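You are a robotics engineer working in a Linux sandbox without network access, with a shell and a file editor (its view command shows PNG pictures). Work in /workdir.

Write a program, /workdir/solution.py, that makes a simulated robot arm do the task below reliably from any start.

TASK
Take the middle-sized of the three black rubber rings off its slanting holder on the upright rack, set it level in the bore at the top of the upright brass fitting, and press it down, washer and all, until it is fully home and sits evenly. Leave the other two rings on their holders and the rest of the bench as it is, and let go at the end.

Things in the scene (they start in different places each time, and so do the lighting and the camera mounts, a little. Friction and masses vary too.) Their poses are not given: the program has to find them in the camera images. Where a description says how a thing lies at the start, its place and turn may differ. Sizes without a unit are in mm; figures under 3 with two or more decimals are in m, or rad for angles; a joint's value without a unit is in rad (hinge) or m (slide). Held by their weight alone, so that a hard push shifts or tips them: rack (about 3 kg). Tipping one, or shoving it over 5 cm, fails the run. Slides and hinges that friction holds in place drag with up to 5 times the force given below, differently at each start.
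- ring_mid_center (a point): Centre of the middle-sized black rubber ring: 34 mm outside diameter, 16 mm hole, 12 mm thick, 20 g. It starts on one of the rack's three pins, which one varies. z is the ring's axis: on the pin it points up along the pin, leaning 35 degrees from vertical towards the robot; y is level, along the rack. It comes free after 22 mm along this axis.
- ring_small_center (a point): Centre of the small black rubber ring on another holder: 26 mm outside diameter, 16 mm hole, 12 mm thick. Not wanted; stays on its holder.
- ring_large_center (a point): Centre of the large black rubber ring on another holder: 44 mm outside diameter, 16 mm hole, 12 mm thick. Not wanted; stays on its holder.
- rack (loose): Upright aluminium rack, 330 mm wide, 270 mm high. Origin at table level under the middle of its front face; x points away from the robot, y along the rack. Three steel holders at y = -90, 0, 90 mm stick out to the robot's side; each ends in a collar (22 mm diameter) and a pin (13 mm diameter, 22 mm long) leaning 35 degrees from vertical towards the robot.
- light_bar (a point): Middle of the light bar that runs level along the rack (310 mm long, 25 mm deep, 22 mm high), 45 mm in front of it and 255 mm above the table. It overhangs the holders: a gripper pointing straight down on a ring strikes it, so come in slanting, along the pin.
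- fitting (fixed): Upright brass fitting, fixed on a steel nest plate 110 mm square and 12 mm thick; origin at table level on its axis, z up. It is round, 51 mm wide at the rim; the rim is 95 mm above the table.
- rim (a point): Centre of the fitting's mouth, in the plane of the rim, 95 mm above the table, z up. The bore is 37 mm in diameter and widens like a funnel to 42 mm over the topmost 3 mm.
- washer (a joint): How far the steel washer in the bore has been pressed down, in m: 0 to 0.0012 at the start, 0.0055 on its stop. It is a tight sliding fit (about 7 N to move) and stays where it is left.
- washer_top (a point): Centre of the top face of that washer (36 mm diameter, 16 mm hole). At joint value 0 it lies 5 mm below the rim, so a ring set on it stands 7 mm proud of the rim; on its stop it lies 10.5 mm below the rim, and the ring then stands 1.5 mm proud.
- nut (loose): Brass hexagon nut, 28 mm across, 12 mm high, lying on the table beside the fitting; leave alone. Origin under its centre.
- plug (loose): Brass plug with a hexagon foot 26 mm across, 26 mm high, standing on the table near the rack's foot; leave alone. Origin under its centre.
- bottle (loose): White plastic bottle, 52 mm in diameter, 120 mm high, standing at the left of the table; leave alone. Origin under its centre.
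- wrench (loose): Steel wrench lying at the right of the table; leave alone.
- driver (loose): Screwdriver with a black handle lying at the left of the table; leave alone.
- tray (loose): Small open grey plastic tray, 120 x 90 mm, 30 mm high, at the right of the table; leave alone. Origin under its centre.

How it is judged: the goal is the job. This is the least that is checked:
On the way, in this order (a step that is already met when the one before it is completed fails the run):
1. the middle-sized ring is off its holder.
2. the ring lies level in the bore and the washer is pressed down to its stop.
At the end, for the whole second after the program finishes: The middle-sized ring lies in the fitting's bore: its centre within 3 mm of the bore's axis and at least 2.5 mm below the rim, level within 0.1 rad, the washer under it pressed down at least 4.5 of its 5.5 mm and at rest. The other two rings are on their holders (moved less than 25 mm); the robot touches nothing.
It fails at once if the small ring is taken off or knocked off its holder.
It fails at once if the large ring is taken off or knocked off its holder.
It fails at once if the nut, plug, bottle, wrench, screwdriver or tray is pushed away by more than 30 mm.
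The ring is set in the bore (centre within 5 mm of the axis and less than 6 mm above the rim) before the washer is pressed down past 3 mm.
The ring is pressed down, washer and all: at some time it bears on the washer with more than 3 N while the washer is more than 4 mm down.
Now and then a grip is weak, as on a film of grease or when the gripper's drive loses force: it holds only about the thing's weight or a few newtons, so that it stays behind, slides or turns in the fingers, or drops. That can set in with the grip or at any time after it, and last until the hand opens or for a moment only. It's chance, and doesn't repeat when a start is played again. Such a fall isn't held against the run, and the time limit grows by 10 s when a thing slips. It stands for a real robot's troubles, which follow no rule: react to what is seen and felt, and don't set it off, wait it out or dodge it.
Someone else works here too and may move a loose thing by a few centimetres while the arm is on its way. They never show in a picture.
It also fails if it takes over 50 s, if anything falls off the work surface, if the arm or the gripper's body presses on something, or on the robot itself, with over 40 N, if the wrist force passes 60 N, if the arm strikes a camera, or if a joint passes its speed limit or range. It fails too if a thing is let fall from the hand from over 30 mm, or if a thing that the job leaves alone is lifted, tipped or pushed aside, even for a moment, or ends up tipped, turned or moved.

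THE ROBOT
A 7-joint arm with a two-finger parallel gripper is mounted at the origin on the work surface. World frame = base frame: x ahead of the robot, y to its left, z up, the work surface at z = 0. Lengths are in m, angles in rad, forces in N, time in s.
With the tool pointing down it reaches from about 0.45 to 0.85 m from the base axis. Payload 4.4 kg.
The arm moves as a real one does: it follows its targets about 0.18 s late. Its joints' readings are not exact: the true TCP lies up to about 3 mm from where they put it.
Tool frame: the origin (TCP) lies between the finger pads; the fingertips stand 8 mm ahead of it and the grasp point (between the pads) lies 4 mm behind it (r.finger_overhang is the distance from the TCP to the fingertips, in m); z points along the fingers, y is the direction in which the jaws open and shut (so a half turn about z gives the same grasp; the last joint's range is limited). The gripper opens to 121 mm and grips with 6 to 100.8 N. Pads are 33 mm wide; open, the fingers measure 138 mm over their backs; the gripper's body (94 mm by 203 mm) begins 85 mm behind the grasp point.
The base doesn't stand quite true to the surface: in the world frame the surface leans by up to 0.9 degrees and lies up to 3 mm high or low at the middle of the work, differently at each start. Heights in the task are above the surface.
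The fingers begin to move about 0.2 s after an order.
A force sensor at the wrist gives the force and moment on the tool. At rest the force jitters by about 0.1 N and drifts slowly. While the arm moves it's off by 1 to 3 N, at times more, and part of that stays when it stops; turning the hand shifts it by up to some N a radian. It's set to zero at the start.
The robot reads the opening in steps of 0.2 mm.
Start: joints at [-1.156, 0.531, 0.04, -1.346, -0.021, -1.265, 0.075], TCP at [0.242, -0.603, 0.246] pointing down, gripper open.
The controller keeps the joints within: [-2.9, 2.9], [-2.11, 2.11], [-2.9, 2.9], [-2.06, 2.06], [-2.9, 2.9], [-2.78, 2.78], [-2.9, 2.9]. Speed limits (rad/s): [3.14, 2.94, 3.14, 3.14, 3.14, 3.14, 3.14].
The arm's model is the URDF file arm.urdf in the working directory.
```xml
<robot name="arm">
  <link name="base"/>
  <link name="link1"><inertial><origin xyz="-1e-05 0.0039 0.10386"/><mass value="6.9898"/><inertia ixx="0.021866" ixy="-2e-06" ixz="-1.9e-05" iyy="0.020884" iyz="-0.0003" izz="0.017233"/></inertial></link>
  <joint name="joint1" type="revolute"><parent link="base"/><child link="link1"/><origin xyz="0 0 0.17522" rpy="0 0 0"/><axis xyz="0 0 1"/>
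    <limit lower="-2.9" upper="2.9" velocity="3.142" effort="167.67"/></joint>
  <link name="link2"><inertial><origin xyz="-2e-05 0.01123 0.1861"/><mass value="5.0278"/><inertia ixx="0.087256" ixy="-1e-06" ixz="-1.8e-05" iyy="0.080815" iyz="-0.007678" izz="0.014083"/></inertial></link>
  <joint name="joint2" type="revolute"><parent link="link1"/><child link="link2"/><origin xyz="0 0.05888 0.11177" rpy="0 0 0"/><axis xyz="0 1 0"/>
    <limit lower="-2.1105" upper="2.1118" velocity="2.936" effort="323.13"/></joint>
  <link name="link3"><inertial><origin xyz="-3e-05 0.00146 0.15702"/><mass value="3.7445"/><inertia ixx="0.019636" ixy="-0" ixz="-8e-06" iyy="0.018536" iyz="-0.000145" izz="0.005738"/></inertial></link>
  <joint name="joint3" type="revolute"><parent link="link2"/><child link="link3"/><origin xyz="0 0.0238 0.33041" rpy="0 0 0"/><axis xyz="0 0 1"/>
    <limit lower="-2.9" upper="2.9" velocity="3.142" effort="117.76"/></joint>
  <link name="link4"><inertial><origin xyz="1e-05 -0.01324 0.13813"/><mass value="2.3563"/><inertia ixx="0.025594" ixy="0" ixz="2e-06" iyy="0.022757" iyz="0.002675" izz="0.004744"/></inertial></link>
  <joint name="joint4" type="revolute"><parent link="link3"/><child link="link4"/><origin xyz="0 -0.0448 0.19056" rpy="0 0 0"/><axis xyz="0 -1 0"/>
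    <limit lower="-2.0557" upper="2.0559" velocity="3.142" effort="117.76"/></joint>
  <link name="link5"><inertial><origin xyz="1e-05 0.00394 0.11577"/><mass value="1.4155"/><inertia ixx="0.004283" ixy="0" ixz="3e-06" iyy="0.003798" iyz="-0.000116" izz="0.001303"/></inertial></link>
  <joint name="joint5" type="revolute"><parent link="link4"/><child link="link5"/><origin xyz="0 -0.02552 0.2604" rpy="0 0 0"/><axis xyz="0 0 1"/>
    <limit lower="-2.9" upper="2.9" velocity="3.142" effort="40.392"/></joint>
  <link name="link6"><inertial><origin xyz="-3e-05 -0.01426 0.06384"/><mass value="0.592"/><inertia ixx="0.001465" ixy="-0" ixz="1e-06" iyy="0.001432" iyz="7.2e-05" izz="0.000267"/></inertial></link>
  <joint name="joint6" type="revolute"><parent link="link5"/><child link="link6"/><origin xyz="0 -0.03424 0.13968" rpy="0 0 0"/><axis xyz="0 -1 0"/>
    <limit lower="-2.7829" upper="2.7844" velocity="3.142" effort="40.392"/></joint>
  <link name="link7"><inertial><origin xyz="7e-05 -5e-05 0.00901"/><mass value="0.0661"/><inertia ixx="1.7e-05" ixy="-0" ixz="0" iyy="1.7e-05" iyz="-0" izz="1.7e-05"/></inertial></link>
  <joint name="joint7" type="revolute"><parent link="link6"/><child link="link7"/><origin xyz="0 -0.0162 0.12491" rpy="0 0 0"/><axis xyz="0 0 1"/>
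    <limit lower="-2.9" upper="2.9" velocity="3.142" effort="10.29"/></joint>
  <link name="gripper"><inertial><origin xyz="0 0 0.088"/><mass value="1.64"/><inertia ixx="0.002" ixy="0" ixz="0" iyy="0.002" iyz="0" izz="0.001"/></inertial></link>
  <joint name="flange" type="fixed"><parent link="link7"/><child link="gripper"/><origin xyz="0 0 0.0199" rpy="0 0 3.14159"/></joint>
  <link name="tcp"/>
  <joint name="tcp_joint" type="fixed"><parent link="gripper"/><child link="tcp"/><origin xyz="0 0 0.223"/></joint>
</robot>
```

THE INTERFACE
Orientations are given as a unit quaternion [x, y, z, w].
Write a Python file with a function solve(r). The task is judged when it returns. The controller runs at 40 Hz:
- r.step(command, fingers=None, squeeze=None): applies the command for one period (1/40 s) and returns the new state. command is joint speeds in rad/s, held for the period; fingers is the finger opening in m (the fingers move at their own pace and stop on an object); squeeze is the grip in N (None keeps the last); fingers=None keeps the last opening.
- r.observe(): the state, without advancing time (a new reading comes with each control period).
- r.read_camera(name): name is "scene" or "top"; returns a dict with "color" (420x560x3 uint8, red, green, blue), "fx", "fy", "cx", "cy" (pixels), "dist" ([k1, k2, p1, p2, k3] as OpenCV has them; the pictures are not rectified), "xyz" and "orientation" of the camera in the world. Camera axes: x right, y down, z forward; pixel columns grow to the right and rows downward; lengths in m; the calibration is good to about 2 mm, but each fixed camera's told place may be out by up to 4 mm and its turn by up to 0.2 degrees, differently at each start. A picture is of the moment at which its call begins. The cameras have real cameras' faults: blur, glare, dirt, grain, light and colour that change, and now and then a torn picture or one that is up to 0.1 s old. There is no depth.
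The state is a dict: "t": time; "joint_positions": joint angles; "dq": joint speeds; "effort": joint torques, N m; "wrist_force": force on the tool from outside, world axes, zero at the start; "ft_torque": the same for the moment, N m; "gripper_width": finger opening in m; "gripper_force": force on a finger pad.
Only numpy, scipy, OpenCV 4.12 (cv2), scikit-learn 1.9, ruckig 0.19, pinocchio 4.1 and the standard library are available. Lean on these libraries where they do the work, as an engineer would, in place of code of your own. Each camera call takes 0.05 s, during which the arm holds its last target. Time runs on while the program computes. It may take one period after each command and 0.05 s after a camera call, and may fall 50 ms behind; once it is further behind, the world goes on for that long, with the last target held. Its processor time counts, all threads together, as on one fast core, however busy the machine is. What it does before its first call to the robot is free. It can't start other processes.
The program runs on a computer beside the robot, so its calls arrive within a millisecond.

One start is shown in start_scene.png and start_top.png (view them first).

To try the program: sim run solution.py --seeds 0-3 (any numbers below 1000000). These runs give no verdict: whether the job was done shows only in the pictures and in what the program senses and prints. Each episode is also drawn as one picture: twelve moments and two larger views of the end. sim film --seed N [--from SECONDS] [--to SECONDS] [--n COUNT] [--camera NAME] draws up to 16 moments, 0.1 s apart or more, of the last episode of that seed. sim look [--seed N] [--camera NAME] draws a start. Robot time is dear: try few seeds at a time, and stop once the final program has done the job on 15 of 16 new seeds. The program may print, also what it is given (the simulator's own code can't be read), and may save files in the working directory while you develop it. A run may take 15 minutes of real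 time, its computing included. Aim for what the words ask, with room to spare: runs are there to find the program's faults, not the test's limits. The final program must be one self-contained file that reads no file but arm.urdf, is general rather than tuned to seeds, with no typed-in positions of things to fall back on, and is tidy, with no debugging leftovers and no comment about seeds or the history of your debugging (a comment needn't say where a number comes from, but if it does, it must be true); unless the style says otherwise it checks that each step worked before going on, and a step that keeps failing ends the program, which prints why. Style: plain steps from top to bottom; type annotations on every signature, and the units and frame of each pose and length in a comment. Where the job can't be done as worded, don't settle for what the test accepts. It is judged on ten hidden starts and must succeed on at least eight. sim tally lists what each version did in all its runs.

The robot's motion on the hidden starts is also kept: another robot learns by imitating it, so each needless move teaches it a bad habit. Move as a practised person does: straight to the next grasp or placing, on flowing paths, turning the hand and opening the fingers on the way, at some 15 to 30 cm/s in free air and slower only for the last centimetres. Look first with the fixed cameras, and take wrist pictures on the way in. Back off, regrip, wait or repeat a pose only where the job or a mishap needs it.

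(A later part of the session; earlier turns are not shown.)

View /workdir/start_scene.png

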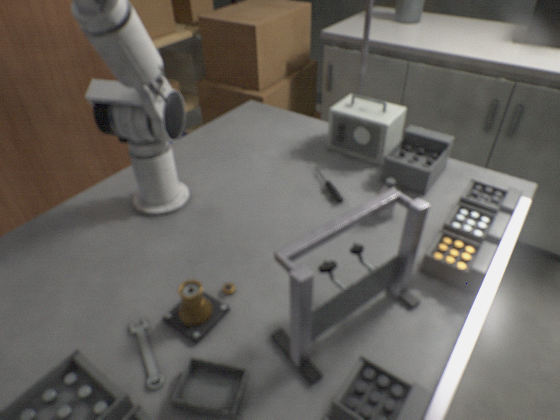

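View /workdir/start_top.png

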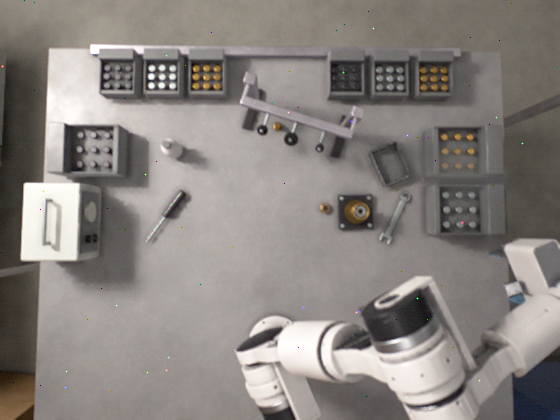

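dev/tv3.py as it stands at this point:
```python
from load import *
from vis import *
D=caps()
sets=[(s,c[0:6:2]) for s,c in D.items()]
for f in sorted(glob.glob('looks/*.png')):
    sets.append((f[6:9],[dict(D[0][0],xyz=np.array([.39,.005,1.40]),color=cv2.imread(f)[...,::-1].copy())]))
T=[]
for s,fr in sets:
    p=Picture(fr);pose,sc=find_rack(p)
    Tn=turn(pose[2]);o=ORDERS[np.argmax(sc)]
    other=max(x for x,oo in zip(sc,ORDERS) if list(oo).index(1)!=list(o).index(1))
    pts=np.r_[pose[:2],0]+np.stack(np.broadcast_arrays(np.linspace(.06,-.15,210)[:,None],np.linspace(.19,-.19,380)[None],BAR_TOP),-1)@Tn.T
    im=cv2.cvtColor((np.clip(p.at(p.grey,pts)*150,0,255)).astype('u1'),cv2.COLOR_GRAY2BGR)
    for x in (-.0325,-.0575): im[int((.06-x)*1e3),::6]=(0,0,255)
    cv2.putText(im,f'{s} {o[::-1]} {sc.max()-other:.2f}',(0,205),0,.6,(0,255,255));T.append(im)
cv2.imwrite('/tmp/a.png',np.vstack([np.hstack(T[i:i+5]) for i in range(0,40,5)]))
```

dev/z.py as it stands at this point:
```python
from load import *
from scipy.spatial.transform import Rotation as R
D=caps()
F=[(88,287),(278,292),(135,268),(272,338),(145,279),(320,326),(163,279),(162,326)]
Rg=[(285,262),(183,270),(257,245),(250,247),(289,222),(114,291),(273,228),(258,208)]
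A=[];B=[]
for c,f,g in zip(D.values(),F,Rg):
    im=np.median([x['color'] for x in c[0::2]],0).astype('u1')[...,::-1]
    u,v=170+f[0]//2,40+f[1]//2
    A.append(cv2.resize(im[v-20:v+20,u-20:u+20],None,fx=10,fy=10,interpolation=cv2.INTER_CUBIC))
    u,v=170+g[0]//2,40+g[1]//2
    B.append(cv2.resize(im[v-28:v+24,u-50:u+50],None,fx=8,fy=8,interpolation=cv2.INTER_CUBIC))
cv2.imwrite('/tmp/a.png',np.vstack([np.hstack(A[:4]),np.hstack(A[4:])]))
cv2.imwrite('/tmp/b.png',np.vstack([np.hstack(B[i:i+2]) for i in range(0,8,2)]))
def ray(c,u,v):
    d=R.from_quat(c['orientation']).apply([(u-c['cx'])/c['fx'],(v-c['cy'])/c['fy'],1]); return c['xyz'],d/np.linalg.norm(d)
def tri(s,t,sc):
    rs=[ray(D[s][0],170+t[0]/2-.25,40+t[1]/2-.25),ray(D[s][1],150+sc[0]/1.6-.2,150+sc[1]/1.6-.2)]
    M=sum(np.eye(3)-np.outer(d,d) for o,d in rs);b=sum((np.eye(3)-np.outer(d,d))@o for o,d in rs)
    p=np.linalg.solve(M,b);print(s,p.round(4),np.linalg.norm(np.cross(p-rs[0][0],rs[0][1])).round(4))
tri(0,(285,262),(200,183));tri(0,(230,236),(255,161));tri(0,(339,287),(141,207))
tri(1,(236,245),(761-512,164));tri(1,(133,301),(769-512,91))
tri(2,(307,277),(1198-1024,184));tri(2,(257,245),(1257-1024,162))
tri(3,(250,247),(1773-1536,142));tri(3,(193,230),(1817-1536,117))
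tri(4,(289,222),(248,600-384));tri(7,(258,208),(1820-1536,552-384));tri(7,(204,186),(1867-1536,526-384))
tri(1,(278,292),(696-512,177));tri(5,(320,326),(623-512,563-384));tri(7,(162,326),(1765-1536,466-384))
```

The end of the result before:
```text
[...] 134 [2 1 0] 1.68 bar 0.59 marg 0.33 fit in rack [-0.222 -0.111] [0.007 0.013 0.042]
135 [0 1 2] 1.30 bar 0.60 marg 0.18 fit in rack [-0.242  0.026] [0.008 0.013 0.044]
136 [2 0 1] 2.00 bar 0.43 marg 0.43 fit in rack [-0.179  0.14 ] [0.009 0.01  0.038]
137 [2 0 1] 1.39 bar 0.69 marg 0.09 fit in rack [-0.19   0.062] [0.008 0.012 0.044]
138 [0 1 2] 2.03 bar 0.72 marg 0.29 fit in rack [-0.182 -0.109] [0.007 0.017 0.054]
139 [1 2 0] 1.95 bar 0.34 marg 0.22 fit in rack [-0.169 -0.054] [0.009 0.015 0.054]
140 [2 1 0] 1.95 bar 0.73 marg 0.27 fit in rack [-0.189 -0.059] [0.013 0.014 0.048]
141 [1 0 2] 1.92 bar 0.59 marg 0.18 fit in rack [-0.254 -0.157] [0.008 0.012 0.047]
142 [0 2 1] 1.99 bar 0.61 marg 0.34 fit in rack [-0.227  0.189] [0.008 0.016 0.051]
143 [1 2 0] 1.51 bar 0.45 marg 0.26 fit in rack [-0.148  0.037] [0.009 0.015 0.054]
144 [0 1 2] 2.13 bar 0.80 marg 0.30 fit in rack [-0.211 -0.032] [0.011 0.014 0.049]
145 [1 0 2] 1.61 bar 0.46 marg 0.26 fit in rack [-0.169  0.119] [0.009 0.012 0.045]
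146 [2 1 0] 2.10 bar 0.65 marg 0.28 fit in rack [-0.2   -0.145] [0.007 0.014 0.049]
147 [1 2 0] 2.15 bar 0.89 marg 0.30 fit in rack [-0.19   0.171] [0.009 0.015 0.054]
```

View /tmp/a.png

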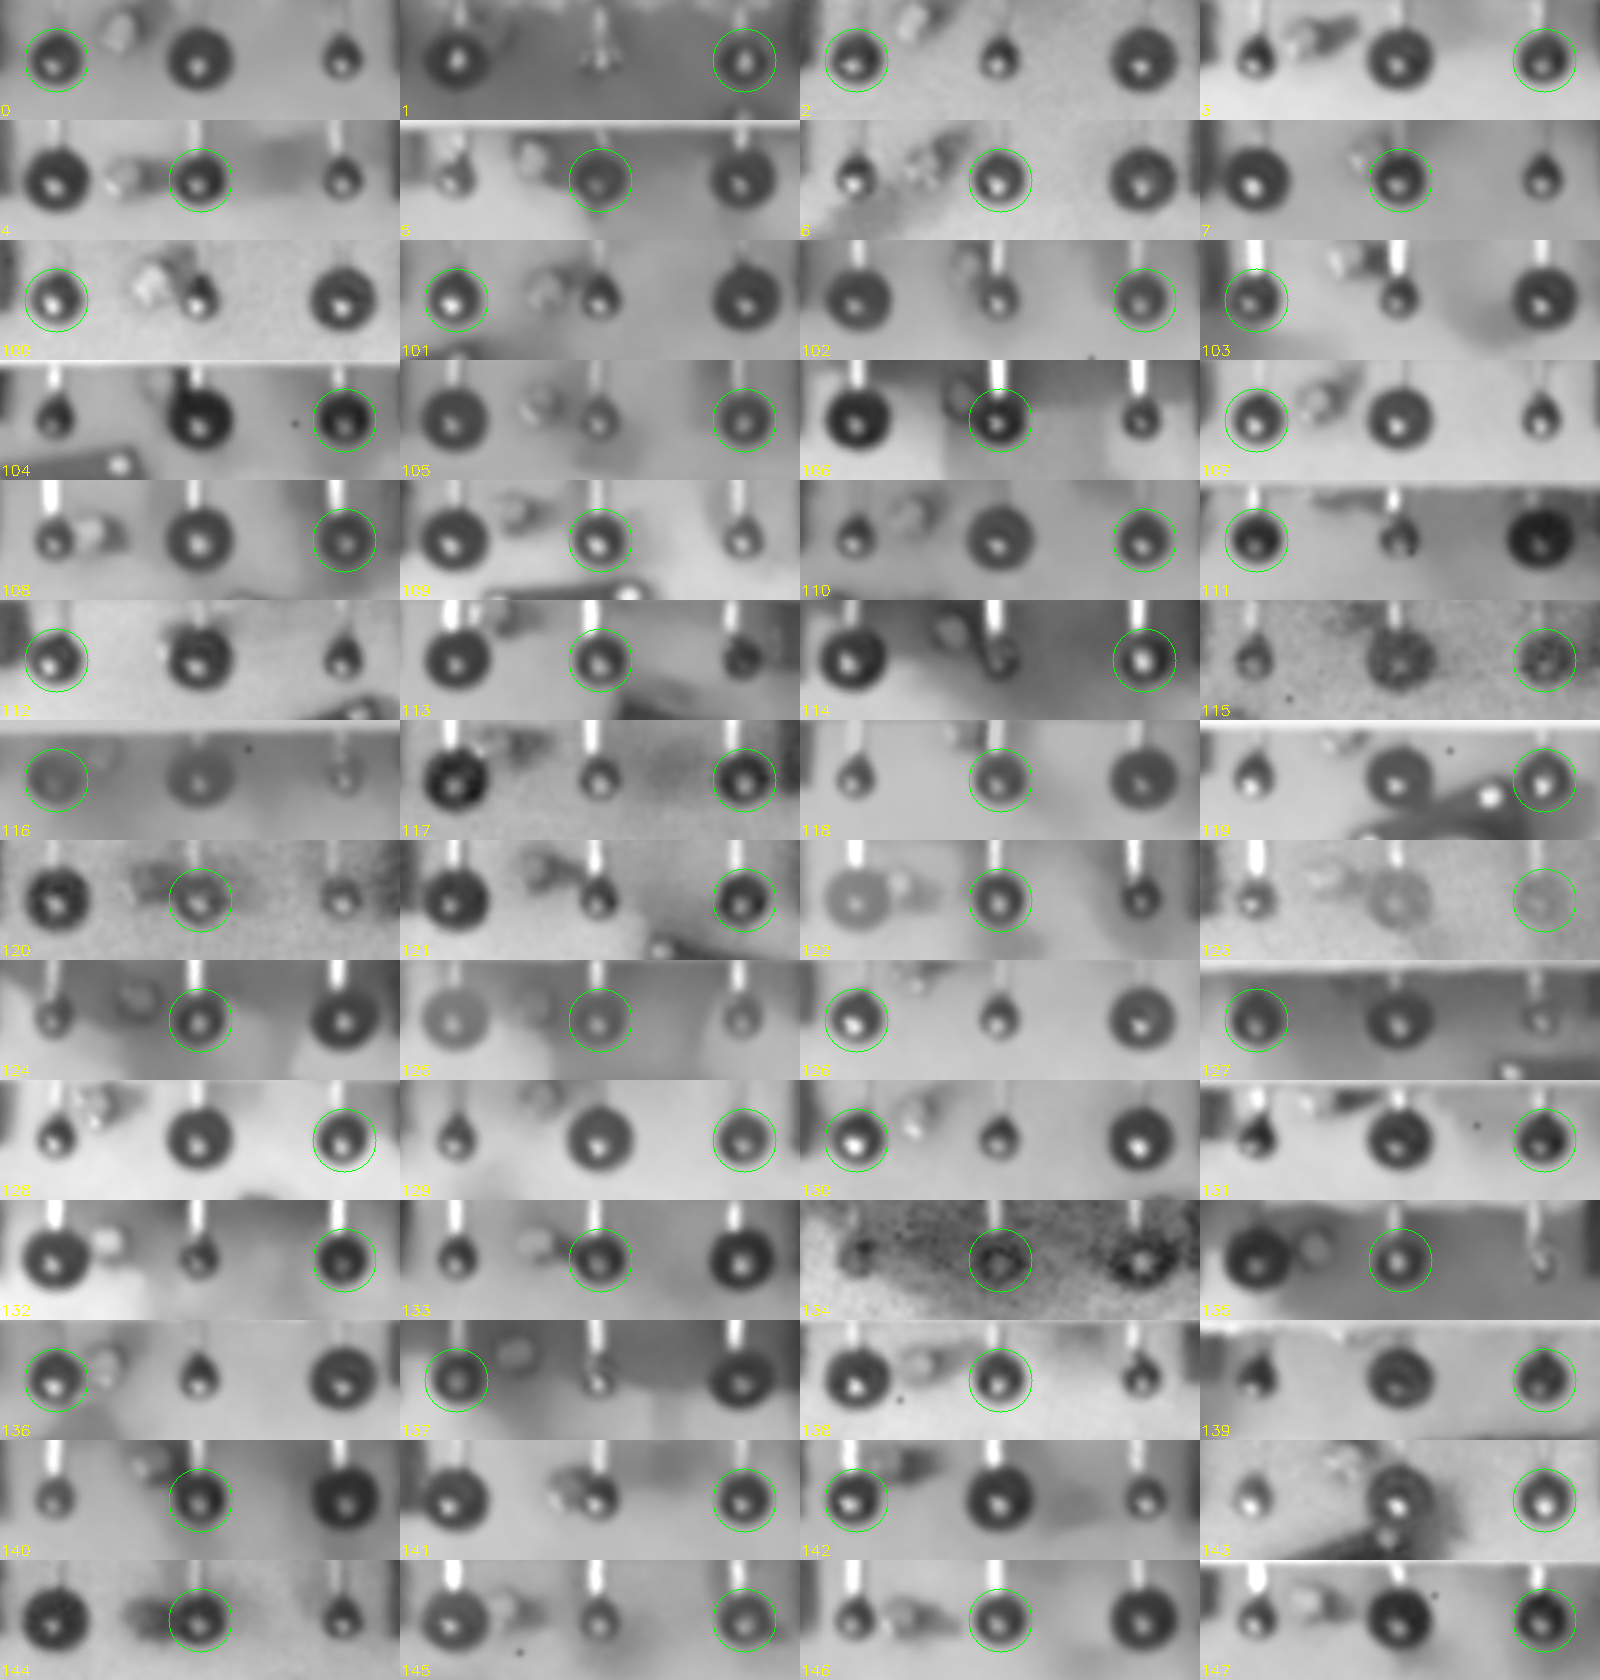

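```bash
cd /workdir/dev; cat > p2.py <<'E'


# ---------------------------------------------------------------- moving

PERIOD = 0.025  # s
ELBOW_OUT = -1.38  # rad, joint 3: with the elbow swung out the wrist can come nearest to the base
JOINT_ROOM = np.array([2.87, 2.08, 2.87, 2.035, 2.87, 2.75, 2.87])  # rad, just inside the limits
JOINT_SPEED = 2.4  # rad/s
TURN_SPEED = 1.0  # rad/s, for yaw, tilt and elbow
FAST, NEAR, SLOW = 0.28, 0.10, 0.016  # m/s: in free air, close to things, and feeling for contact


def path(start: Array, legs: list[tuple[Array, float]], blend: float) -> Array:
    """One pose per period from start along legs of (pose, m/s), corners rounded over blend (s)."""
    poses, times = [start], [0.0]
    for pose, speed in legs:
        change = pose - poses[-1]
        times.append(times[-1] + max(np.linalg.norm(change[:3]) / speed, np.abs(change[3:]).max() / TURN_SPEED, 1e-6))
        poses.append(pose)
    ticks = np.arange(-blend / 2, times[-1] + blend / 2 + PERIOD, PERIOD)
    corners = np.column_stack([np.interp(ticks, times, values) for values in np.transpose(poses)])
    window = np.hanning(2 * int(blend / PERIOD / 2) + 3)[1:-1]
    return convolve1d(corners, window / window.sum(), axis=0, mode="nearest")


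class Arm:
    """Drives the hand through poses and keeps the latest readings."""

    def __init__(self, r: Any) -> None:
        self.r = r
        self.model = pin.buildModelFromUrdf("arm.urdf")
        self.data = self.model.createData()
        tcp = self.model.frames[self.model.getFrameId("tcp")]
        tips = tcp.placement * pin.SE3(np.eye(3), r.finger_overhang * UP)
        self.hand = self.model.addFrame(pin.Frame("hand", tcp.parentJoint, tips, pin.FrameType.OP_FRAME))
        self.data = self.model.createData()
        self.state = r.observe()
        self.joints = np.array(self.state["joint_positions"])  # rad, as commanded
        self.pose = self.pose_of(self.joints)  # as commanded
        self.opening: float | None = None  # m
        self.squeeze: float | None = None  # N
        self.wrenches = [np.zeros(6)]  # N and N m, world axes, one per period

    def pose_of(self, joints: Array) -> Array:
        """The hand's pose at these joint angles (rad)."""
        pin.framesForwardKinematics(self.model, self.data, joints)
        hand = self.data.oMf[self.hand]
        yaw = np.arctan2(hand.rotation[0, 1], -hand.rotation[1, 1])
        tilt = np.arctan2(hand.rotation[2, 0], -hand.rotation[2, 2])
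        return np.array([*hand.translation, yaw, tilt, joints[2]])

    def joints_for(self, pose: Array, near: Array) -> Array:
        """Joint angles (rad) for a pose, by Newton's method from the angles near."""
        joints, free, axes = near.copy(), [0, 1, 3, 4, 5, 6], hand_axes(pose)
        joints[2] = pose[5]
        for _ in range(25):
            jacobian = pin.computeFrameJacobian(self.model, self.data, joints, self.hand, pin.LOCAL_WORLD_ALIGNED)[:, free]
            hand = pin.updateFramePlacement(self.model, self.data, self.hand)
            error = np.append(pose[:3] - hand.translation, pin.log3(axes @ hand.rotation.T))
            if np.abs(error).max() < 1e-6:
                break
            step = np.linalg.solve(jacobian.T @ jacobian + 1e-5 * np.eye(6), jacobian.T @ error)
            joints[free] += step / max(1.0, np.abs(step).max() / 0.4)
        return joints

    def reaches(self, pose: Array) -> bool:
        """Whether an elbow-out pose lies inside the joints' ranges, with a little to spare."""
        elbow_out = np.array([np.arctan2(pose[1], pose[0]) + 0.7, 1.1, ELBOW_OUT, -1.9, 1.65, -1.2, -1.2])
        joints = self.joints_for(pose, elbow_out)
        return bool(np.all(np.abs(joints) < JOINT_ROOM - 0.015) and np.allclose(self.pose_of(joints)[:3], pose[:3], atol=1e-4))

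    @property
    def actual(self) -> Array:
        """The pose that the joints' readings give; it trails the commanded one."""
        return self.pose_of(np.asarray(self.state["joint_positions"]))

    @property
    def width(self) -> float:
        """The fingers' opening (m)."""
        return float(self.state["gripper_width"])

    def wrench(self, periods: int) -> Array:
        """Force (N) and moment (N m) on the hand in world axes, averaged over the latest periods."""
        return np.mean(self.wrenches[-periods:], axis=0)

    def step(self, pose: Array) -> None:
        """Command a pose for one period."""
        speeds = (np.clip(self.joints_for(pose, self.joints), -JOINT_ROOM, JOINT_ROOM) - self.joints) / PERIOD
        speeds /= max(1.0, np.abs(speeds).max() / JOINT_SPEED)
        self.state = self.r.step(speeds, fingers=self.opening, squeeze=self.squeeze)
        self.joints = self.joints + speeds * PERIOD
        self.pose = pose
        self.wrenches.append(np.append(self.state["wrist_force"], self.state["ft_torque"]))

    def hold(self, seconds: float) -> None:
        """Keep the commanded pose."""
        for _ in range(round(seconds / PERIOD)):
            self.step(self.pose)

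    def move(self, legs: list[tuple[Array, float]], blend: float = 0.3, until: Callable[[], bool] | None = None) -> bool:
        """Follow legs of (pose, m/s) in one flowing move; True if until() cut it short."""
        for pose in path(self.pose, legs, blend):
            self.step(pose)
            if until is not None and until():
                return True
        return False
E
cat p1.py p2.py > m.py; cat > tk.py <<'E'
import pickle,os
from m import *
os.chdir('..');np.set_printoptions(precision=2,suppress=True,linewidth=170)
Q0=np.array([-1.156,0.531,0.04,-1.346,-0.021,-1.265,0.075])
class R_:
    finger_overhang=.008
    def observe(s): return dict(joint_positions=Q0)
a=Arm(R_());print(a.pose)
for s,pose,o,rim in pickle.load(open('dev/rows.pkl','rb')):
    rk=Rack(pose,o);ring=rk.ring;ax=rk.pin_axis
    for t in np.radians(np.arange(35,9,-1)):
        g=np.r_[ring,pose[2],t,ELBOW_OUT]
        if a.reaches(moved(g,-.005*ax)) and a.reaches(moved(g,.05*ax)):break
    so=moved(g,.05*ax);via=moved(g,.14*ax);via[4]*=.75
    P=path(a.pose,[(via,FAST),(so,.2)],.7);q=Q0;Q=[]
    for p in P: q=a.joints_for(p,q);Q.append(q)
    Q=np.array(Q)
    f=np.r_[rim,pose[2],t-PIN_LEAN,ELBOW_OUT]
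    print(s,'r %.3f tilt %d T %.1f'%(np.hypot(*ring[:2]),round(np.degrees(t)),len(P)/40),'max',np.abs(Q).max(0),'q6',Q[:,5].max().round(2),'v',(np.abs(np.diff(Q,axis=0)).max()*40).round(2),a.reaches(f),a.reaches(np.r_[rim,pose[2],0,ELBOW_OUT]))
E
python tk.py
```

```text
[ 0.24 -0.6   0.24 -1.19 -0.    0.04]
0 r 0.591 tilt 35 T 3.6 max [1.16 1.02 1.38 1.98 1.45 1.26 0.57] q6 -0.65 v 1.28 True True
1 r 0.579 tilt 35 T 3.4 max [1.16 1.   1.38 1.96 1.66 1.44 2.01] q6 -0.86 v 1.15 True True
2 r 0.625 tilt 35 T 3.8 max [1.16 1.11 1.38 1.94 1.28 1.26 0.42] q6 -0.68 v 1.21 True True
3 r 0.541 tilt 26 T 3.2 max [1.16 0.88 1.38 2.02 1.41 1.26 1.09] q6 -0.79 v 1.26 True True
4 r 0.627 tilt 35 T 3.4 max [1.16 0.98 1.38 1.97 1.71 1.26 1.31] q6 -0.75 v 1.18 True True
5 r 0.522 tilt 28 T 4.0 max [1.58 0.95 1.38 2.16 1.17 1.26 0.92] q6 -0.7 v 1.65 True True
6 r 0.612 tilt 35 T 3.3 max [1.16 0.96 1.38 2.   1.72 1.26 1.44] q6 -0.75 v 1.19 True True
7 r 0.632 tilt 35 T 3.6 max [1.16 1.04 1.38 1.92 1.55 1.26 0.78] q6 -0.7 v 1.16 True True
100 r 0.649 tilt 35 T 4.1 max [1.22 1.07 1.38 1.99 1.48 1.26 0.62] q6 -0.67 v 1.2 True True
101 r 0.577 tilt 35 T 3.5 max [1.16 1.   1.38 2.01 1.46 1.26 0.62] q6 -0.64 v 1.32 True True
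102 r 0.556 tilt 29 T 3.4 max [1.16 0.89 1.38 2.02 1.55 1.26 1.52] q6 -0.8 v 1.15 True True
103 r 0.641 tilt 35 T 4.2 max [1.33 1.06 1.38 2.04 1.5  1.26 0.66] q6 -0.65 v 1.26 True True
104 r 0.523 tilt 24 T 3.3 max [1.16 0.86 1.38 2.01 1.41 1.26 1.5 ] q6 -0.86 v 1.19 True True
105 r 0.629 tilt 35 T 3.3 max [1.16 1.   1.38 1.94 1.73 1.26 1.65] q6 -0.82 v 1.07 True True
106 r 0.599 tilt 34 T 3.5 max [1.16 0.94 1.38 2.02 1.68 1.26 1.38] q6 -0.72 v 1.22 True True
107 r 0.571 tilt 31 T 3.8 max [1.24 0.92 1.38 2.05 1.51 1.26 0.99] q6 -0.66 v 1.35 True True
108 r 0.614 tilt 35 T 2.9 max [1.16 0.99 1.38 1.95 1.72 1.27 1.77] q6 -0.87 v 1.21 True True
109 r 0.633 tilt 35 T 3.6 max [1.16 1.05 1.38 1.91 1.5  1.26 0.66] q6 -0.69 v 1.17 True True
110 r 0.551 tilt 28 T 3.1 max [1.16 0.91 1.38 2.01 1.38 1.26 0.8 ] q6 -0.76 v 1.3 True True
111 r 0.486 tilt 19 T 3.6 max [1.16 0.83 1.38 2.02 1.28 1.26 1.45] q6 -0.86 v 1.33 True True
112 r 0.612 tilt 35 T 4.2 max [1.39 1.06 1.38 2.07 1.39 1.26 0.58] q6 -0.65 v 1.34 True True
113 r 0.599 tilt 35 T 2.9 max [1.16 1.01 1.38 1.93 1.69 1.41 1.94] q6 -0.9 v 1.32 True True
114 r 0.621 tilt 35 T 3.2 max [1.16 0.99 1.38 1.95 1.73 1.26 1.67] q6 -0.83 v 1.1 True True
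115 r 0.553 tilt 29 T 2.9 max [1.16 0.89 1.38 2.02 1.55 1.26 1.6 ] q6 -0.86 v 1.15 True True
116 r 0.473 tilt 16 T 3.7 max [1.29 0.82 1.38 2.06 1.18 1.26 1.09] q6 -0.84 v 1.5 True True
117 r 0.630 tilt 35 T 2.9 max [1.16 1.02 1.38 1.9  1.72 1.3  1.76] q6 -0.89 v 1.24 True True
118 r 0.555 tilt 28 T 3.5 max [1.16 0.89 1.38 2.01 1.51 1.26 1.38] q6 -0.78 v 1.19 True True
119 r 0.499 tilt 20 T 3.2 max [1.16 0.83 1.38 2.01 1.29 1.26 1.25] q6 -0.87 v 1.27 True True
120 r 0.628 tilt 35 T 3.2 max [1.16 0.99 1.38 1.97 1.71 1.26 1.35] q6 -0.76 v 1.16 True True
121 r 0.583 tilt 35 T 3.5 max [1.16 0.96 1.38 2.01 1.7  1.27 1.84] q6 -0.8 v 1.14 True True
122 r 0.656 tilt 35 T 3.7 max [1.16 1.03 1.38 1.87 1.74 1.26 1.6 ] q6 -0.81 v 1.0 True True
123 r 0.590 tilt 35 T 3.3 max [1.16 0.97 1.38 2.02 1.58 1.26 0.9 ] q6 -0.66 v 1.36 True True
124 r 0.655 tilt 35 T 3.6 max [1.16 1.06 1.38 1.83 1.73 1.35 1.77] q6 -0.86 v 0.97 True True
125 r 0.532 tilt 27 T 3.6 max [1.16 0.87 1.38 2.02 1.49 1.26 1.67] q6 -0.81 v 1.21 True True
126 r 0.599 tilt 35 T 4.1 max [1.43 1.02 1.38 2.1  1.47 1.26 0.63] q6 -0.62 v 1.4 True True
127 r 0.471 tilt 16 T 3.6 max [1.28 0.83 1.38 2.05 1.12 1.26 0.73] q6 -0.84 v 1.51 True True
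128 r 0.599 tilt 35 T 3.4 max [1.16 0.96 1.38 2.01 1.72 1.26 1.69] q6 -0.79 v 1.13 True True
129 r 0.595 tilt 33 T 3.0 max [1.16 0.94 1.38 2.01 1.65 1.26 1.39] q6 -0.79 v 1.24 True True
130 r 0.644 tilt 35 T 3.8 max [1.16 1.13 1.38 1.91 1.28 1.26 0.38] q6 -0.7 v 1.17 True True
131 r 0.492 tilt 20 T 3.4 max [1.16 0.85 1.38 2.02 1.17 1.26 0.61] q6 -0.81 v 1.41 True True
132 r 0.562 tilt 32 T 3.4 max [1.16 0.93 1.38 2.01 1.62 1.26 1.82] q6 -0.83 v 1.14 True True
133 r 0.564 tilt 32 T 3.4 max [1.16 0.93 1.38 2.01 1.62 1.26 1.81] q6 -0.83 v 1.13 True True
134 r 0.608 tilt 35 T 3.6 max [1.16 1.01 1.38 1.92 1.7  1.38 1.9 ] q6 -0.84 v 1.06 True True
135 r 0.599 tilt 35 T 3.4 max [1.16 0.96 1.38 2.   1.72 1.26 1.72] q6 -0.79 v 1.11 True True
136 r 0.568 tilt 33 T 3.5 max [1.16 0.98 1.38 2.01 1.42 1.26 0.6 ] q6 -0.66 v 1.32 True True
137 r 0.598 tilt 34 T 3.8 max [1.16 0.94 1.38 2.02 1.68 1.26 1.35] q6 -0.68 v 1.24 True True
138 r 0.544 tilt 29 T 3.2 max [1.16 0.89 1.38 2.02 1.54 1.26 1.73] q6 -0.85 v 1.14 True True
139 r 0.515 tilt 26 T 3.7 max [1.34 0.93 1.38 2.06 1.16 1.26 0.56] q6 -0.73 v 1.47 True True
140 r 0.636 tilt 35 T 3.6 max [1.16 1.01 1.38 1.94 1.66 1.26 1.12] q6 -0.7 v 1.17 True True
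141 r 0.600 tilt 34 T 3.5 max [1.16 0.95 1.38 2.01 1.66 1.26 1.25] q6 -0.7 v 1.26 True True
142 r 0.664 tilt 35 T 3.5 max [1.16 1.05 1.38 1.86 1.62 1.26 0.94] q6 -0.74 v 1.08 True True
143 r 0.572 tilt 31 T 3.2 max [1.16 0.93 1.38 2.02 1.51 1.26 0.99] q6 -0.72 v 1.25 True True
144 r 0.591 tilt 34 T 3.2 max [1.16 0.96 1.38 2.01 1.57 1.26 0.95] q6 -0.69 v 1.31 True True
145 r 0.521 tilt 23 T 3.0 max [1.16 0.85 1.38 2.01 1.36 1.26 1.19] q6 -0.85 v 1.26 True True
146 r 0.587 tilt 32 T 3.7 max [1.16 0.93 1.38 2.01 1.6  1.26 1.22] q6 -0.69 v 1.24 True True
147 r 0.485 tilt 18 T 3.2 max [1.16 0.83 1.38 2.02 1.18 1.26 0.82] q6 -0.84 v 1.38 True True
```

```bash
cd /workdir/dev; cat > log.py <<'E'


import pickle, time, traceback
class Spy:
    def __init__(s, r): s.r=r; s.log=[]; s.pics=[]; s.finger_overhang=r.finger_overhang; s.marks=[]; s.first=None
    def observe(s): return s.r.observe()
    def step(s, v, fingers=None, squeeze=None):
        st=s.r.step(v, fingers=fingers, squeeze=squeeze); s.log.append((np.array(v),fingers,squeeze,st)); return st
    def read_camera(s,n):
        c=s.r.read_camera(n); s.pics.append((n,len(s.log),c)); return c
_solve=solve
def solve(r):
    s=Spy(r)
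    try: _solve(s)
    except Exception: traceback.print_exc(); print(traceback.format_exc())
    finally:
        name='dev/logs/%.4f.pkl'%abs(s.pics[0][2]['xyz'][0]+s.pics[0][2]['xyz'][1]); print(name)
        pickle.dump((s.log,s.pics),open(name,'wb'))
E
mkdir -p logs; cat > e1.py <<'E'

def solve(r):
    arm=Arm(r); pic=Picture(r,3); rim=find_rim(pic); rk=find_rack(pic); ax=rk.pin_axis
    def mark(n): print(n,len(arm.wrenches)-1,'t %.2f'%arm.state['t'],(arm.actual[:3]*1e3).round(1),'w %.1f'%(arm.width*1e3))
    g=np.r_[rk.ring+.006*ax,rk.pose[2],PIN_LEAN,ELBOW_OUT]; print(g,rim)
    via=moved(g,.13*ax);via[4]*=.75
    arm.opening=.026;arm.squeeze=10
    arm.move([(via,FAST),(moved(g,.05*ax),.2)],.7);mark('standoff')
    Picture(r,3);r.read_camera('scene')
    arm.move([(moved(g,.014*ax),NEAR),(moved(g,-.012*ax),SLOW)],until=lambda:len(arm.wrenches)>20 and (arm.actual-g)[:3]@ax<.012 and (arm.wrench(1)-arm.wrenches[-12])[:3]@ax>4);mark('touch')
    d=(arm.actual-g)[:3]@ax;print('touch at',d);g=moved(g,d*ax)
    arm.step(moved(g,.001*ax));arm.opening=.05;arm.hold(.5)
    arm.move([(moved(g,-.0065*ax),.04)],.2);arm.hold(.3);mark('down')
    arm.squeeze=6;arm.opening=0.0;arm.hold(1);mark('closed')
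    y=hand_axes(g)[:,1];f=(arm.wrench(4)-arm.wrenches[-40])[:3]@y;print('fy',f)
    sh=np.sign(f)*(arm.width-.034)/2*y
    arm.move([(moved(arm.pose,sh),.02)],.2);arm.hold(.4);mark('centred');arm.squeeze=40;arm.hold(.5);mark('tight')
    r.read_camera('scene')
    f=np.r_[rim+sh+d*ax,rk.pose[2],0,ELBOW_OUT]
    arm.move([(moved(arm.pose,.025*ax),.06),(moved(arm.pose,.06*ax),.15),(moved(f,.05*UP),FAST),(moved(f,.02*UP),NEAR)],.35);arm.hold(.5);mark('hover')
    r.read_camera('top');r.read_camera('scene')
    for off in [(0,0),(.004,0),(0,.004),(-.004,0),(0,-.004),(0,.007),(0,0)]:
        ff=moved(f,rk.axes@[*off,0])
        arm.move([(moved(ff,.014*UP),.05)],.2);arm.hold(.3);b=arm.wrench(4)
        arm.move([(moved(ff,-.008*UP),SLOW*.7)],.1,until=lambda:(arm.wrench(1)-b)[2]>3)
        arm.step(moved(arm.pose,.0012*UP));arm.hold(.4)
        w=arm.wrench(6)-b;print(off,'z %.1f'%((arm.actual-f)[2]*1e3),(rk.axes.T@w[:3]).round(2),(rk.axes.T@w[3:]).round(3));mark('probe')
        if off==(0,0) and len(arm.wrenches)>800: break
        arm.move([(moved(ff,.014*UP),.05)],.2)
    z=arm.actual[2]
    arm.opening=.045;arm.hold(.4);arm.move([(moved(arm.pose,.014*UP),.05)],.2);arm.opening=.012;arm.hold(.6);b=arm.wrench(4);mark('above')
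    arm.move([(moved(arm.pose,-.025*UP),.008)],.1,until=lambda:(arm.wrench(1)-b)[2]>35);mark('pressed');arm.hold(.5)
    arm.move([(moved(arm.pose,.05*UP),.1)],.2);r.read_camera('scene')
    arm.move([(moved(arm.pose,[-.05,-.15,.08]),.2)],.4);arm.hold(.3);Picture(r,3)
E
cat p1.py p2.py e1.py log.py > run.py; cd ..; sim run dev/run.py --seeds 7
```

```text
seed 7: ran (34.4 s)
  peaks (forces smoothed over 0.04 s; joint_speed as a share of its limit): {'wrist_N': 45.81, 'joint_speed': 0.37}
  printed:
    [ 0.62727972 -0.03450179  0.11691491 -0.35734585  0.61086524 -1.38      ] [0.45024 0.1055  0.095  ]
    standoff 142 t 3.70 [599.  -21.9 159.9] w 26.1
    touch 213 t 5.67 [629.4 -35.  115. ] w 26.1
    touch at -0.002814418810910351
    down 263 t 6.92 [632.5 -36.1 109.7] w 49.9
    closed 303 t 7.92 [632.7 -36.1 109.7] w 33.6
    fy 0.09546605241456645
    centred 329 t 8.57 [632.8 -36.  109.6] w 33.6
    tight 349 t 9.07 [632.8 -36.  109.6] w 33.6
    hover 451 t 11.68 [452.3 105.3 113.3] w 31.6
    (0, 0) z 6.0 [-3.98  1.73 11.42] [0.533 0.948 0.009]
    probe 534 t 13.85 [452.3 105.2  98.7] w 31.8
    (0.004, 0) z 10.3 [-1.99  0.84  6.09] [0.239 0.383 0.029]
    probe 615 t 15.88 [455.9 104.1 103. ] w 31.8
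    (0, 0.004) z 10.8 [-0.93 -0.28 10.19] [0.101 0.205 0.015]
    probe 692 t 17.80 [453.5 109.3 103.5] w 31.8
    (-0.004, 0) z 9.6 [1.75 0.82 5.22] [ 0.203 -0.374 -0.014]
    probe 772 t 19.80 [448.9 106.7 102.3] w 31.8
    (0, -0.004) z 9.4 [-0.85  1.97  7.32] [ 0.417  0.211 -0.004]
    probe 853 t 21.82 [451.  102.  102.1] w 31.8
    (0, 0.007) z 11.4 [-1.47  0.9   8.83] [0.366 0.33  0.022]
    probe 933 t 23.82 [455.  112.5 104.1] w 31.8
    (0, 0) z 5.5 [-2.05  0.31 11.56] [ 0.174  0.51  -0.006]
    probe 1029 t 26.23 [452.2 105.2  98.2] w 31.8
    above 1090 t 27.75 [452.2 105.2 111.8] w 12.0
    pressed 1182 t 30.05 [452.3 105.3  98.2] w 12.0
    dev/logs/0.3554.pkl
seed 7 drawn, picture: /workdir/pics/film_9_7.png
1 run
```

View /workdir/pics/film_9_7.png

```bash
cd /workdir/dev; python -c "import matplotlib" ; cat > pl.py <<'E'
import sys,pickle,os
from m import *
os.chdir('/workdir')
Q0=np.array([-1.156,0.531,0.04,-1.346,-0.021,-1.265,0.075])
class R_:
    finger_overhang=.008
    def observe(s): return dict(joint_positions=Q0)
a=Arm(R_())
def load(n):
    L,P=pickle.load(open(f'dev/logs/{n}.pkl','rb'))
    q=np.array([l[3]['joint_positions'] for l in L]);qc=q[0]+np.cumsum([l[0] for l in L],0)/40
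    return dict(t=np.array([l[3]['t'] for l in L]),act=np.array([a.pose_of(x) for x in q]),cmd=np.array([a.pose_of(x) for x in qc]),F=np.array([l[3]['wrist_force'] for l in L]),M=np.array([l[3]['ft_torque'] for l in L]),w=np.array([l[3]['gripper_width'] for l in L]),g=np.array([l[3]['gripper_force'] for l in L]),P=P,o=np.array([l[1] or 0 for l in L]))
def plot(t,series,fn='/tmp/a.png',W=1800,H=230):
    im=np.full((H*len(series),W,3),255,'u1');cols=[(0,0,220),(0,150,0),(220,0,0),(0,0,0),(0,160,220),(200,0,200)]
    X=60+(t-t[0])/(t[-1]-t[0])*(W-70)
    for k,(name,Y) in enumerate(series):
        Y=np.array(Y).reshape(len(t),-1);lo,hi=Y.min(),Y.max()+1e-9
        for v in np.linspace(lo,hi,5):
            y=int(k*H+H-15-(v-lo)/(hi-lo)*(H-35));cv2.line(im,(60,y),(W,y),(220,)*3);cv2.putText(im,'%.4g'%v,(0,y),0,.4,0)
        for j in range(Y.shape[1]): cv2.polylines(im,[np.c_[X,k*H+H-15-(Y[:,j]-lo)/(hi-lo)*(H-35)].astype('i4')],False,cols[j],1,cv2.LINE_AA)
        cv2.putText(im,name,(70,k*H+15),0,.5,0)
    for s in np.arange(np.ceil(t[0]),t[-1]):
        x=int(np.interp(s,t,X));cv2.line(im,(x,0),(x,im.shape[0]),(225,)*3);cv2.putText(im,str(int(s)),(x,im.shape[0]-2),0,.4,0)
    cv2.imwrite(fn,im)
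if __name__=='__main__':
    d=load(sys.argv[1]);m=(d['t']>float(sys.argv[2]))&(d['t']<float(sys.argv[3]));Tn=turn(d['act'][m][-1,3])
    plot(d['t'][m],[('F',d['F'][m]@Tn),('M',d['M'][m]@Tn),('z act/cmd',np.minimum(np.c_[d['act'][m,2],d['cmd'][m,2]]*1e3,d['act'][m,2].min()*1e3+35)),('act-cmd',np.clip((d['act']-d['cmd'])[m,:3]@Tn*1e3,-6,6)),('w,g',np.c_[np.minimum(d['w'][m]*1e3,55),d['g'][m],d['o'][m]*1e3])])
E
python pl.py 0.3554 0 32; python - <<'E'
import pickle,cv2,numpy as np
L,P=pickle.load(open('logs/0.3554.pkl','rb'));print([(n,i) for n,i,c in P])
I=[cv2.resize(P[i][2]['color'][...,::-1][(slice(40,320),slice(120,440)) if P[i][0]=='top' else (slice(60,340),slice(150,470))],None,fx=2,fy=2,interpolation=cv2.INTER_CUBIC) for i in (4,6,7,8,9,12)]
cv2.imwrite('/tmp/b.png',np.vstack([np.hstack(I[:3]),np.hstack(I[3:])]))
E
```

View /tmp/a.png

View /tmp/b.png

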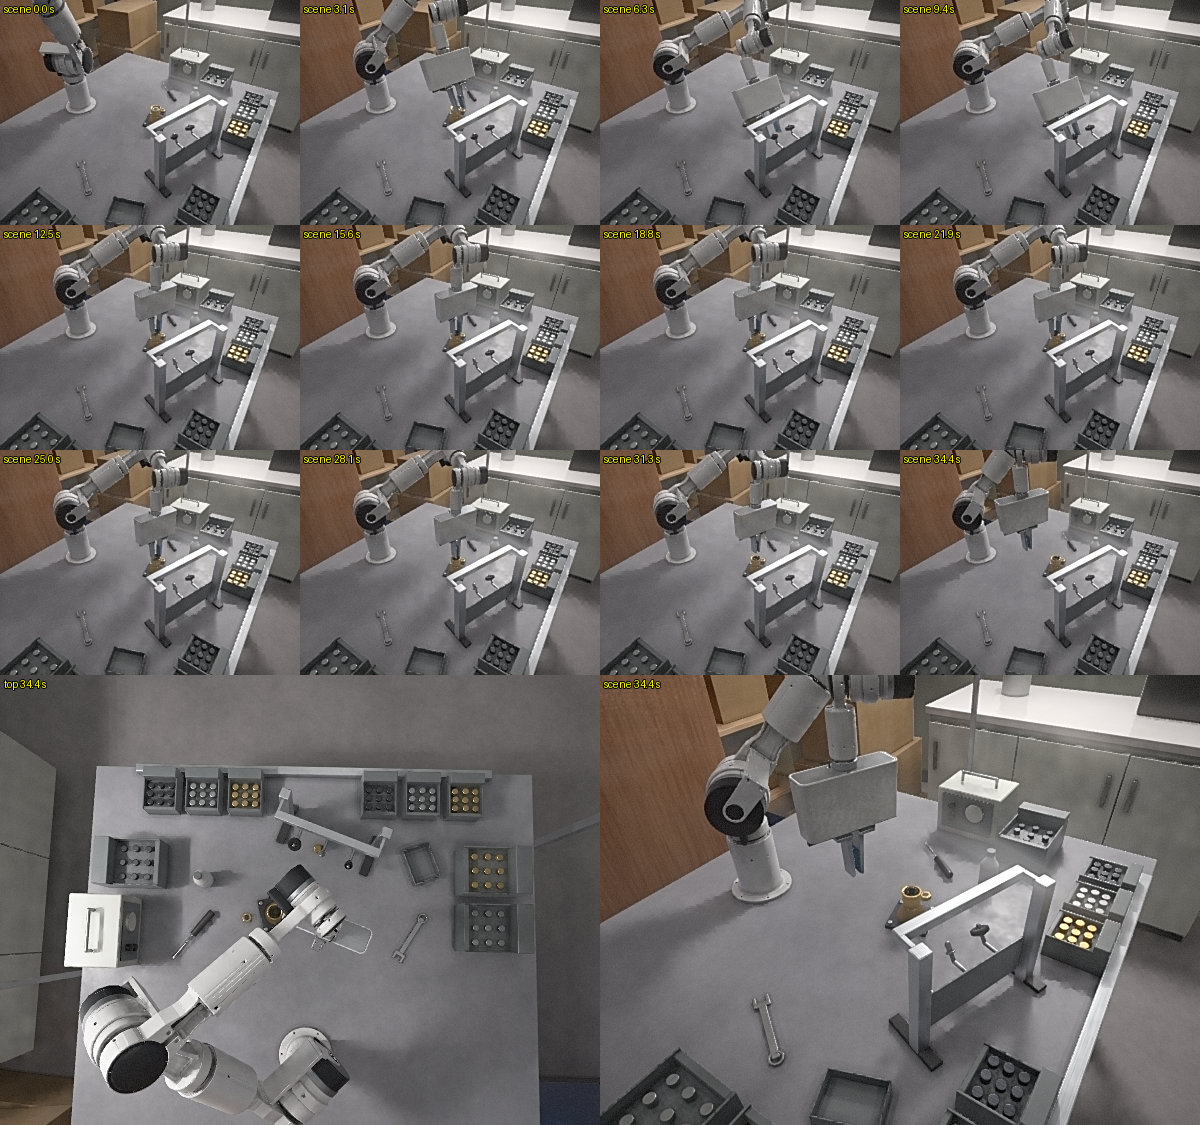

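```text
[('top', 0), ('top', 0), ('top', 0), ('top', 142), ('top', 142), ('top', 142), ('scene', 142), ('scene', 349), ('top', 451), ('scene', 451), ('scene', 1231), ('top', 1296), ('top', 1296), ('top', 1296)]
Traceback (most recent call last):
  File "<string>", line 1, in <module>
    import matplotlib
ModuleNotFoundError: No module named 'matplotlib'
```

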